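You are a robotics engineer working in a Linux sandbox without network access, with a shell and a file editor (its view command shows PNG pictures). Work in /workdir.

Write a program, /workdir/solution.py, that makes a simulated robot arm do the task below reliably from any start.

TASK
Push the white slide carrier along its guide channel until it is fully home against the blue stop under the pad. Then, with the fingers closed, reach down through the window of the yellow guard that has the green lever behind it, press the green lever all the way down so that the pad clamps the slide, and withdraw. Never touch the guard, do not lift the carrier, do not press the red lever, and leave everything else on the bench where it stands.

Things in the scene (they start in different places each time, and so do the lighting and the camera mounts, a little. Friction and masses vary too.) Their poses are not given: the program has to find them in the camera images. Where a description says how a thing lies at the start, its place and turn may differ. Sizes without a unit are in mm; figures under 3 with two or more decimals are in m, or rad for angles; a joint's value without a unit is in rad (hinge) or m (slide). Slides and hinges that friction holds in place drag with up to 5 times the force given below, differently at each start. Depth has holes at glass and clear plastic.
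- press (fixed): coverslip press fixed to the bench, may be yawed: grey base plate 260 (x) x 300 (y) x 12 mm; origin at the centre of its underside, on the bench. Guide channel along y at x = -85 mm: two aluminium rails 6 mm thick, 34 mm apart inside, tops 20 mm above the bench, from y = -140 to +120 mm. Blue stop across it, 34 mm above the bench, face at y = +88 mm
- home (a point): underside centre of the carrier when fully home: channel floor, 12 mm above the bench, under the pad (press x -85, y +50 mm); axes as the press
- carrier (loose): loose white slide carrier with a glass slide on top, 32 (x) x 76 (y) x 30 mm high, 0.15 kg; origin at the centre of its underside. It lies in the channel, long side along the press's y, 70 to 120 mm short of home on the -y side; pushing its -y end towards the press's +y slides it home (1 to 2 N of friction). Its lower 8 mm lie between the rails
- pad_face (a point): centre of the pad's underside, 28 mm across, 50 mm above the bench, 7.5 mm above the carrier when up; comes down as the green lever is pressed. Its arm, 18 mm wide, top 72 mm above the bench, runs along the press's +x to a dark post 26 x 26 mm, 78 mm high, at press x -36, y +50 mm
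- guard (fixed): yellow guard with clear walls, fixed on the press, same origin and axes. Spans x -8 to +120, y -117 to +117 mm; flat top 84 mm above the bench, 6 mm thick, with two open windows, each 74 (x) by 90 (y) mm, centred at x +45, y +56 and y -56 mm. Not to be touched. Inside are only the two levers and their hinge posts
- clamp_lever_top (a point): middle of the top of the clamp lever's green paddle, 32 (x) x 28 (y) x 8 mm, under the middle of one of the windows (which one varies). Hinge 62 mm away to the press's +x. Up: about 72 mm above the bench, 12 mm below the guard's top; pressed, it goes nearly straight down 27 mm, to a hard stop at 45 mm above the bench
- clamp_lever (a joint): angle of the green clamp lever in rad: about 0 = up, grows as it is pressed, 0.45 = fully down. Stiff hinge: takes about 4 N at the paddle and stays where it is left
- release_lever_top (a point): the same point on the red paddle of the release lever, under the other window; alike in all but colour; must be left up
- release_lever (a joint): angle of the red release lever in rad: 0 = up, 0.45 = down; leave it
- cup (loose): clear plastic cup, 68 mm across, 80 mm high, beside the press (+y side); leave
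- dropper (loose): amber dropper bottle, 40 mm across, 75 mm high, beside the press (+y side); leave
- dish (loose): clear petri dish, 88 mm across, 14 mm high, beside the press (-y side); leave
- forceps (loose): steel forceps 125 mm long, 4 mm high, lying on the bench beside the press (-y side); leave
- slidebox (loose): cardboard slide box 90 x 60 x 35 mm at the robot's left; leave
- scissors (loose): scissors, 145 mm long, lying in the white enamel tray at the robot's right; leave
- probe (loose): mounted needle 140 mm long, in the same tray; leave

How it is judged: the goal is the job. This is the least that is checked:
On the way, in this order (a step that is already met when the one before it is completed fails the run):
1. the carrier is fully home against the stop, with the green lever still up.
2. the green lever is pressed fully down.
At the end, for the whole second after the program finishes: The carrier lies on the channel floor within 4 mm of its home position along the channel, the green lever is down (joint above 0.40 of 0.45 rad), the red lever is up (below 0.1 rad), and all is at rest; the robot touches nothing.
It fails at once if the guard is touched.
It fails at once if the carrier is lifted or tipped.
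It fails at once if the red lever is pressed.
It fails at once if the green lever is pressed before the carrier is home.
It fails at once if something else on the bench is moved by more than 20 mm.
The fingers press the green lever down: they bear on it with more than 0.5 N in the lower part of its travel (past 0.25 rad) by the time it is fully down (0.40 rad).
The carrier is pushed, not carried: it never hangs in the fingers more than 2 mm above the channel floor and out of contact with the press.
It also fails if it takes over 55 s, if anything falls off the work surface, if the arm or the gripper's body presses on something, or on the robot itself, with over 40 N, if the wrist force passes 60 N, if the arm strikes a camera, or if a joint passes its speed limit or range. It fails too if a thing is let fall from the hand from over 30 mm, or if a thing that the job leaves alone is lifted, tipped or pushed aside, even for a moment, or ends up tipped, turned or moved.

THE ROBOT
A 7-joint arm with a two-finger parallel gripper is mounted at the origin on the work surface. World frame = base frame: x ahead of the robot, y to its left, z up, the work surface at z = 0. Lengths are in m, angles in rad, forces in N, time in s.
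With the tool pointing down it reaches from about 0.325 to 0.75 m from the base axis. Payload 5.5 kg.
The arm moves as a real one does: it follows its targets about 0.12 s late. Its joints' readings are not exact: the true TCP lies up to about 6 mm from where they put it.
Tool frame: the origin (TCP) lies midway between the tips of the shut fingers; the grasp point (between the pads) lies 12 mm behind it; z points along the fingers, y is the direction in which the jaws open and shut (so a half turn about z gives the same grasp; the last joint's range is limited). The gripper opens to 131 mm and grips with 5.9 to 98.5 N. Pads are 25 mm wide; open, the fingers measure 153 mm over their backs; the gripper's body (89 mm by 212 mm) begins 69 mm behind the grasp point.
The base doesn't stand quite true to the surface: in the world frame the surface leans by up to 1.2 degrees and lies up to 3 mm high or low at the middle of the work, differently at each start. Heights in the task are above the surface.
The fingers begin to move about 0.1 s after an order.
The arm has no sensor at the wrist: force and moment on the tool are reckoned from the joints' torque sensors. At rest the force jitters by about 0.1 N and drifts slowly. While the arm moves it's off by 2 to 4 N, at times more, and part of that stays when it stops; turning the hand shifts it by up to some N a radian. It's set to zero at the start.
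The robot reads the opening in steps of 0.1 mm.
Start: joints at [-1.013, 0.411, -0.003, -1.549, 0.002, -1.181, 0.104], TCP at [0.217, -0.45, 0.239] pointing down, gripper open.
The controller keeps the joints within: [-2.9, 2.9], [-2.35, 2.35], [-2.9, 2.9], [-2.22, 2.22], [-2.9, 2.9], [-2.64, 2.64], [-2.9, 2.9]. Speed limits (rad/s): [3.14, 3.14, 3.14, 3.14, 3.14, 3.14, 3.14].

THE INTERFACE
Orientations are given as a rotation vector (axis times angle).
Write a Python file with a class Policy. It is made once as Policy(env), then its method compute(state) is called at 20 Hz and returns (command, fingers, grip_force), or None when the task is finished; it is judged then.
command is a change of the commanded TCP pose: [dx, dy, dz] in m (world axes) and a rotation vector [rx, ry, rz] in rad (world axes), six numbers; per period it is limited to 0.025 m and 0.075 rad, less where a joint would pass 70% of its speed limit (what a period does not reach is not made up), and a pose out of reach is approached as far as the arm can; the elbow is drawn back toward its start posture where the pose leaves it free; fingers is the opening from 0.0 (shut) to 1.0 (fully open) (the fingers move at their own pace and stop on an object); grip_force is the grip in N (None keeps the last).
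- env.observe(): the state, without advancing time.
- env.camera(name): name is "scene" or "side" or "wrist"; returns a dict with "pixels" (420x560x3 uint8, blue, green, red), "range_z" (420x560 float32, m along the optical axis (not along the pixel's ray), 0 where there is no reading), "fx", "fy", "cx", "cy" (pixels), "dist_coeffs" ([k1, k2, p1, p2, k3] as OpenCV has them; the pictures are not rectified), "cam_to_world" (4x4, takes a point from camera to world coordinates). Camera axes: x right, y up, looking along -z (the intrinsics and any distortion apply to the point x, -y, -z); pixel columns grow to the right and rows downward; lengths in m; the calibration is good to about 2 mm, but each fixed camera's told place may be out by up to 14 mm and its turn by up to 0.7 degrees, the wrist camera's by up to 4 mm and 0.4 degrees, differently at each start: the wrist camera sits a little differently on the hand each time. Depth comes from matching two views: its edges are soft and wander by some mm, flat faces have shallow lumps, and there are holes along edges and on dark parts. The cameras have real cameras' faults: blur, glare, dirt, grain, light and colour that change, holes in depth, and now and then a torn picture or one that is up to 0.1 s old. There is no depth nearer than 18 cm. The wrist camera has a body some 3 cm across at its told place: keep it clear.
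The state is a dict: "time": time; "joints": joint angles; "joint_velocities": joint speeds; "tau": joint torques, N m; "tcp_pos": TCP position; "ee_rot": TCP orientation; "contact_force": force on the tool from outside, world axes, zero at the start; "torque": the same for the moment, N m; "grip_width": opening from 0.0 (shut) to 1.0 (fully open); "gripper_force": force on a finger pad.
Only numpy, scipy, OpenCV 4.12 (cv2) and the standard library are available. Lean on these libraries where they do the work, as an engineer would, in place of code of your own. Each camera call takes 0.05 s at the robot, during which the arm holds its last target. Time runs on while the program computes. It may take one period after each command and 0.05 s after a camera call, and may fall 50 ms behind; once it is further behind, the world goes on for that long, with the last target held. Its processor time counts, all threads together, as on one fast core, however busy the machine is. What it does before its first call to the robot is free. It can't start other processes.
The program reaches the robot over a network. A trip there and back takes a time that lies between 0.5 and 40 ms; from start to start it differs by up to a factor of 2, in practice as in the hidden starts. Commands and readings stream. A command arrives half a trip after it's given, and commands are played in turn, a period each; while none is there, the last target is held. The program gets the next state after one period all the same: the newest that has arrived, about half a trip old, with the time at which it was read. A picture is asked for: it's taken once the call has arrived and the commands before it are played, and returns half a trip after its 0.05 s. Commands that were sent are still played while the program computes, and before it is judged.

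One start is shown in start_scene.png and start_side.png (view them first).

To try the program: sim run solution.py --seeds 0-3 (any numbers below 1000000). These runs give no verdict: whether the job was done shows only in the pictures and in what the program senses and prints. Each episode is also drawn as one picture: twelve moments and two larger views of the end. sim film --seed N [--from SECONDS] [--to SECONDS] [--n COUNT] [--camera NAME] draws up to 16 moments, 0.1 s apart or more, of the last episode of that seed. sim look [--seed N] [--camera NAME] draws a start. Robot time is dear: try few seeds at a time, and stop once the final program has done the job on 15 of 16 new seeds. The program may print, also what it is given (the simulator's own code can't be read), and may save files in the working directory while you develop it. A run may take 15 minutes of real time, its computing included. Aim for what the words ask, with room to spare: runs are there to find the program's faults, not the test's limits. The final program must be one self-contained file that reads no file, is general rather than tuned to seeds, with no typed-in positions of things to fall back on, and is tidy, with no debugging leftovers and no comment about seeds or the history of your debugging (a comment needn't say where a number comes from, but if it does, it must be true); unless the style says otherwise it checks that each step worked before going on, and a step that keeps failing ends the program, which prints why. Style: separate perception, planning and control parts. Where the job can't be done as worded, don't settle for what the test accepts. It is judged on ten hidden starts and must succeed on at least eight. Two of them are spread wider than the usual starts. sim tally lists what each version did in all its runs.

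View /workdir/start_scene.png

View /workdir/start_side.png

```bash
cd /workdir; ls -la; sim --help; sim run --help; sim look --help; sim film --help; nproc; python3 -c "import cv2,scipy,numpy;print(cv2.__version__,scipy.__version__,numpy.__version__)"; python3 -c "import matplotlib"
```

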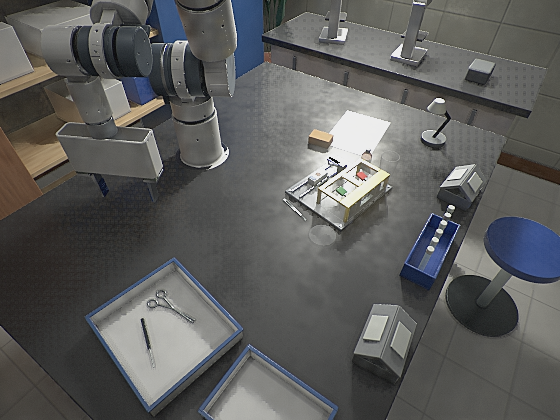

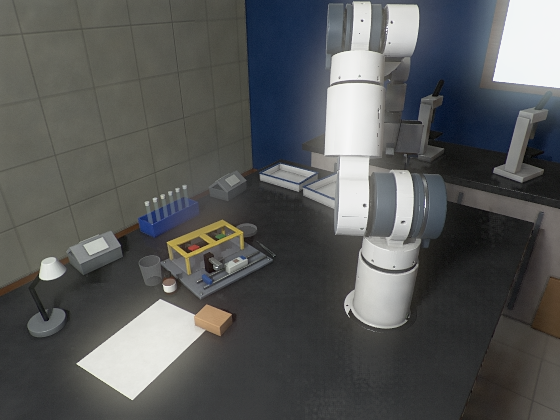

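```text
total 668
drwxr-xr-x  3 agent agent   4096 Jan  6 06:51 .
drwxr-xr-x 23 root  root    4096 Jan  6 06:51 ..
drwxr-xr-x  2 agent agent   4096 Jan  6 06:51 pics
-rw-r--r--  1 agent agent 370191 Jan  1  1970 start_scene.png
-rw-r--r--  1 agent agent 296860 Jan  1  1970 start_side.png
usage: sim [-h] {run,look,film,tally} ...

positional arguments:
  {run,look,film,tally}

options:
  -h, --help            show this help message and exit
usage: sim run [-h] [--seeds SEEDS] [--film] program

positional arguments:
  program

options:
  -h, --help     show this help message and exit
  --seeds SEEDS
  --film
usage: sim look [-h] [--seed SEED] [--camera CAMERA]

options:
  -h, --help       show this help message and exit
  --seed SEED
  --camera CAMERA
usage: sim film [-h] [--seed SEED] [--from START] [--to STOP] [--n N]
                [--camera CAMERA]

options:
  -h, --help       show this help message and exit
  --seed SEED
  --from START
  --to STOP
  --n N
  --camera CAMERA
4
4.12.0 1.16.1 2.3.5
Traceback (most recent call last):
  File "<string>", line 1, in <module>
    import matplotlib
ModuleNotFoundError: No module named 'matplotlib'
```

```bash
cd /workdir; mkdir -p dev; cat > dev/p0.py <<'E'
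import numpy as np, pickle, time
np.set_printoptions(precision=4,suppress=True)
class Policy:
    def __init__(s,env):
        s.env=env
        st=env.observe(); print(st)
        d={n:env.camera(n) for n in ('scene','side','wrist')}
        for n in d: print(n,{k:v for k,v in d[n].items() if k not in('pixels','range_z')})
        d['st']=st
        pickle.dump(d,open('/workdir/dev/s0_%d.pkl'%int(time.time()*10),'wb'))
    def compute(s,st): return None
E
sim run dev/p0.py --seeds 0-1; ls dev pics
```

```text
seed 0: ran (1.48 s)
  peaks (forces smoothed over 0.04 s; joint_speed as a share of its limit): {'wrist_N': 0.65, 'joint_speed': 0.0}
  printed:
    {'time': 0.0, 'joints': array([-1.0133,  0.4182, -0.002 , -1.556 ,  0.0028, -1.1811,  0.1039]), 'joint_velocities': array([-0.0035,  0.0001, -0.0027, -0.0005, -0.0006,  0.0024,  0.0003]), 'tau': array([ -0.7548, -56.6297,  -4.9787,  21.8767,  -1.937 ,  -0.1528,
             0.0068]), 'tcp_pos': array([ 0.2162, -0.446 ,  0.2327]), 'ee_rot': array([-2.6551,  1.6648,  0.018 ]), 'contact_force': array([0., 0., 0.]), 'torque': array([-0.0019, -0.0012, -0.0028]), 'gripper_force': 0.0, 'grip_width': 0.9995423340961098}
    scene {'fx': 361.2816666666667, 'fy': 361.2816666666667, 'cx': 279.5, 'cy': 209.5, 'dist_coeffs': array([-0.,  0.,  0.,  0.,  0.]), 'cam_to_world': array([[ 0.8245, -0.4154,  0.3842,  0.9254],
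           [ 0.5657,  0.5942, -0.5718, -0.8293],
           [ 0.0092,  0.6888,  0.7249,  0.9238],
           [ 0.    ,  0.    ,  0.    ,  1.    ]])}
    side {'fx': 405.2241666666667, 'fy': 405.0491666666667, 'cx': 279.6808333333333, 'cy': 214.36499999999998, 'dist_coeffs': array([-0.0074, -0.0532, -0.0006,  0.    ,  0.0362]), 'cam_to_world': array([[-0.7935,  0.3067, -0.5256, -0.3308],
           [-0.6085, -0.413 ,  0.6776,  0.8976],
           [-0.0093,  0.8575,  0.5143,  0.8575],
           [ 0.    ,  0.    ,  0.    ,  1.    ]])}
    wrist {'fx': 268.68333333333334, 'fy': 283.03333333333336, 'cx': 279.5, 'cy': 209.5, 'dist_coeffs': array([0.0112, 0.0008, 0.    , 0.    , 0.    ]), 'cam_to_world': array([[-0.9003,  0.419 ,  0.1183,  0.2595],
           [-0.4354, -0.8664, -0.2447, -0.5143],
           [ 0.    , -0.2718,  0.9624,  0.4131],
           [ 0.    ,  0.    ,  0.    ,  1.    ]])}
seed 1: ran (1.47 s)
  peaks (forces smoothed over 0.04 s; joint_speed as a share of its limit): {'wrist_N': 0.65, 'joint_speed': 0.0}
  printed:
    {'time': 0.0, 'joints': array([-1.0135,  0.4182, -0.0021, -1.556 ,  0.0028, -1.1811,  0.1039]), 'joint_velocities': array([-0.0038,  0.0007, -0.0005,  0.001 ,  0.0005,  0.0015,  0.0002]), 'tau': array([  0.5204, -56.7436,  -4.5786,  21.8688,  -1.8577,  -0.1584,
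             0.007 ]), 'tcp_pos': array([ 0.2161, -0.4461,  0.2327]), 'ee_rot': array([-2.655 ,  1.6653,  0.0181]), 'contact_force': array([0., 0., 0.]), 'torque': array([ 0.0028, -0.0063,  0.0019]), 'gripper_force': 0.0, 'grip_width': 0.9995423340961098}
    scene {'fx': 361.2816666666667, 'fy': 361.2816666666667, 'cx': 279.5, 'cy': 209.5, 'dist_coeffs': array([-0.,  0.,  0.,  0.,  0.]), 'cam_to_world': array([[ 0.8459, -0.3867,  0.3674,  0.9279],
           [ 0.5328,  0.644 , -0.5489, -0.7949],
           [-0.0244,  0.6601,  0.7508,  0.9149],
           [ 0.    ,  0.    ,  0.    ,  1.    ]])}
    side {'fx': 405.2241666666667, 'fy': 405.0491666666667, 'cx': 279.6808333333333, 'cy': 214.36499999999998, 'dist_coeffs': array([-0.0074, -0.0532, -0.0006,  0.    ,  0.0362]), 'cam_to_world': array([[-0.8044,  0.3115, -0.5059, -0.3003],
           [-0.5939, -0.4004,  0.6978,  0.9046],
           [ 0.0148,  0.8618,  0.5071,  0.8514],
           [ 0.    ,  0.    ,  0.    ,  1.    ]])}
    wrist {'fx': 268.68333333333334, 'fy': 283.03333333333336, 'cx': 279.5, 'cy': 209.5, 'dist_coeffs': array([0.0112, 0.0008, 0.    , 0.    , 0.    ]), 'cam_to_world': array([[-0.9004,  0.4187,  0.1183,  0.2594],
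           [-0.435 , -0.8666, -0.2445, -0.5144],
           [ 0.0001, -0.2716,  0.9624,  0.4132],
           [ 0.    ,  0.    ,  0.    ,  1.    ]])}
2 run
dev:
p0.py
s0_17992182935.pkl
s0_17992182938.pkl

pics:
```

```bash
cd /workdir; cat > dev/v0.py <<'E'
import numpy as np,pickle,glob,cv2
from scipy.spatial.transform import Rotation as R
np.set_printoptions(precision=4,suppress=True)
rows=[]
for f in sorted(glob.glob('dev/s0_*.pkl')):
    d=pickle.load(open(f,'rb'))
    st=d['st'];T=np.eye(4);T[:3,:3]=R.from_rotvec(st['ee_rot']).as_matrix();T[:3,3]=st['tcp_pos']
    print(T);print(np.linalg.inv(T)@d['wrist']['cam_to_world'])
    rows.append(np.hstack([d[n]['pixels'] for n in('scene','side','wrist')]))
    rows.append(np.hstack([cv2.applyColorMap(np.clip(d[n]['range_z']*(130 if n!='wrist' else 400),0,255).astype('u1'),cv2.COLORMAP_JET) for n in('scene','side','wrist')]))
cv2.imwrite('dev/a.png',np.vstack(rows))
E
python3 dev/v0.py
```

View /workdir/dev/a.png

```text
[[ 0.4353 -0.9003 -0.0058  0.2161]
 [-0.9002 -0.4353  0.0125 -0.4461]
 [-0.0138 -0.0003 -0.9999  0.2327]
 [ 0.      0.      0.      1.    ]]
[[-0.0003  0.9661  0.2583  0.0778]
 [ 1.      0.0004 -0.0003 -0.0093]
 [-0.0004  0.2583 -0.9661 -0.1816]
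 [ 0.      0.      0.      1.    ]]
[[ 0.4355 -0.9001 -0.0057  0.2162]
 [-0.9001 -0.4356  0.0126 -0.446 ]
 [-0.0138 -0.0004 -0.9999  0.2327]
 [ 0.      0.      0.      1.    ]]
[[-0.0003  0.966   0.2585  0.0778]
 [ 1.      0.0003 -0.0003 -0.0093]
 [-0.0004  0.2585 -0.966  -0.1815]
 [ 0.      0.      0.      1.    ]]
```

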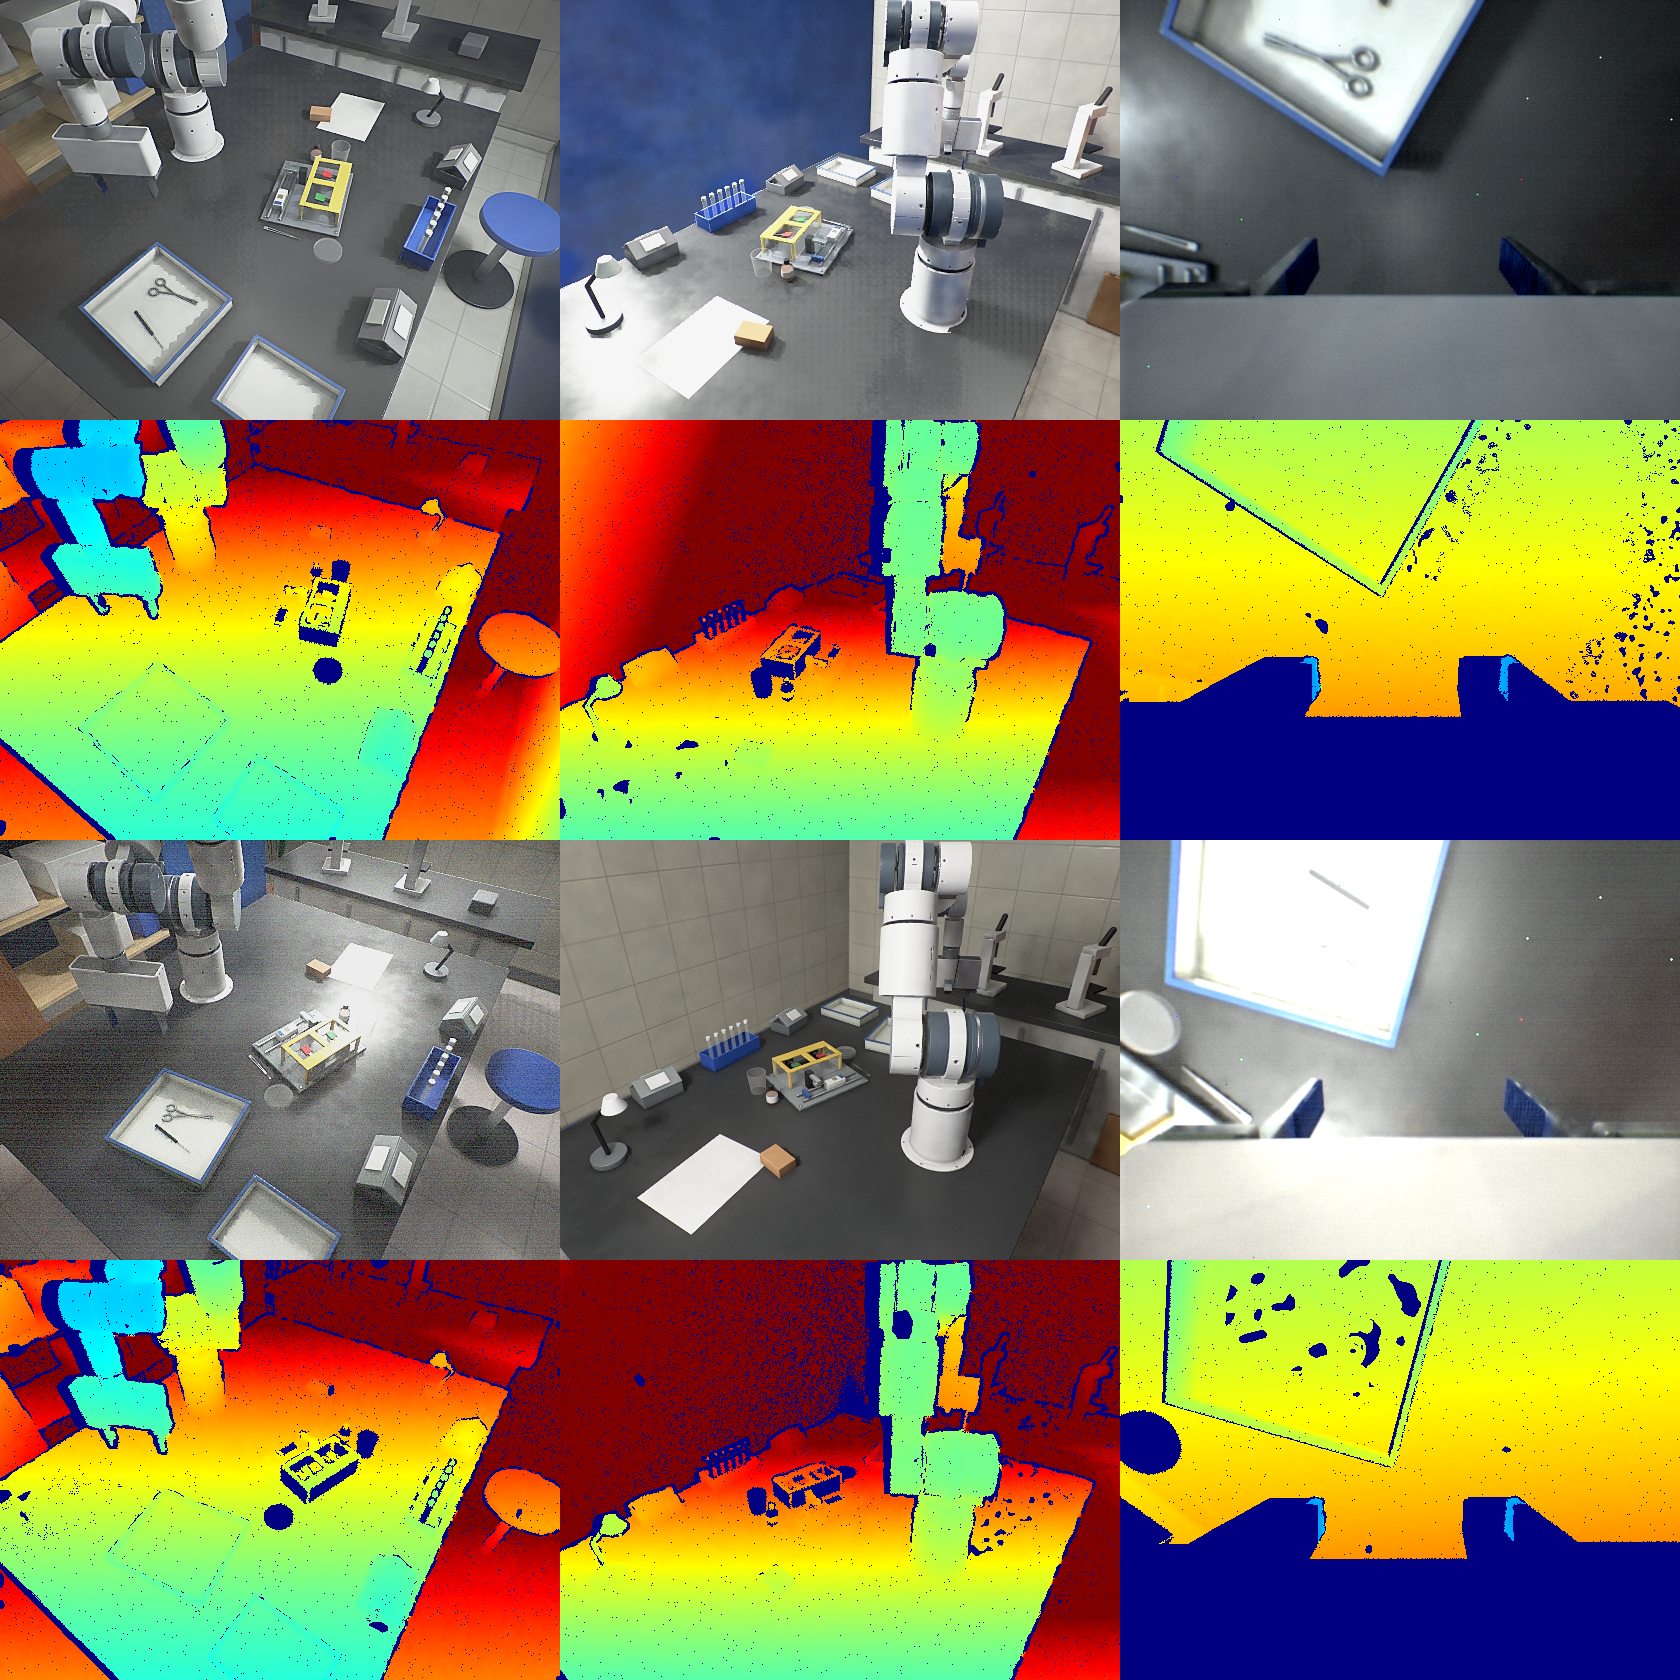

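```bash
cd /workdir; cat > dev/lib.py <<'E'
import numpy as np,pickle,glob,cv2
from scipy.spatial.transform import Rotation as R
np.set_printoptions(precision=4,suppress=True,linewidth=150)
def cloud(c):
    z=c['range_z'];v,u=np.nonzero(z>0)
    K=np.array([[c['fx'],0,c['cx']],[0,c['fy'],c['cy']],[0,0,1]])
    n=cv2.undistortPoints(np.stack([u,v],1).astype('f8')[:,None],K,np.array(c['dist_coeffs']))[:,0]
    d=z[v,u];P=np.stack([n[:,0]*d,-n[:,1]*d,-d],1);T=c['cam_to_world']
    return P@T[:3,:3].T+T[:3,3],c['pixels'][v,u]
def top(P,C,x0,x1,y0,y1,r,zmax=0.1,dil=0):
    W=int((x1-x0)/r);H=int((y1-y0)/r)
    i=((P[:,0]-x0)/r).astype(int);j=((y1-P[:,1])/r).astype(int)
    m=(i>=0)&(i<W)&(j>=0)&(j<H)&(P[:,2]<0.15)
    o=np.argsort(P[m,2]);i=i[m][o];j=j[m][o]
    a=np.zeros((H,W,3),'u1');b=a.copy()
    a[j,i]=C[m][o];b[j,i]=cv2.applyColorMap(np.clip((P[m,2][o]+.01)/zmax*255,0,255).astype('u1')[:,None],cv2.COLORMAP_TURBO)[:,0]
    return a,b
E
cat > dev/v1.py <<'E'
from lib import *
rows=[]
for f in sorted(glob.glob('dev/s0_*.pkl')):
    d=pickle.load(open(f,'rb'));r=[]
    for n in('scene','side'):
        r+=top(*cloud(d[n]),0.2,0.9,-0.4,0.4,0.004)
    rows.append(np.hstack(r))
cv2.imwrite('dev/a.png',cv2.resize(np.vstack(rows),None,fx=2.4,fy=2.4,interpolation=0))
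E
python3 dev/v1.py
```

View /workdir/dev/a.png

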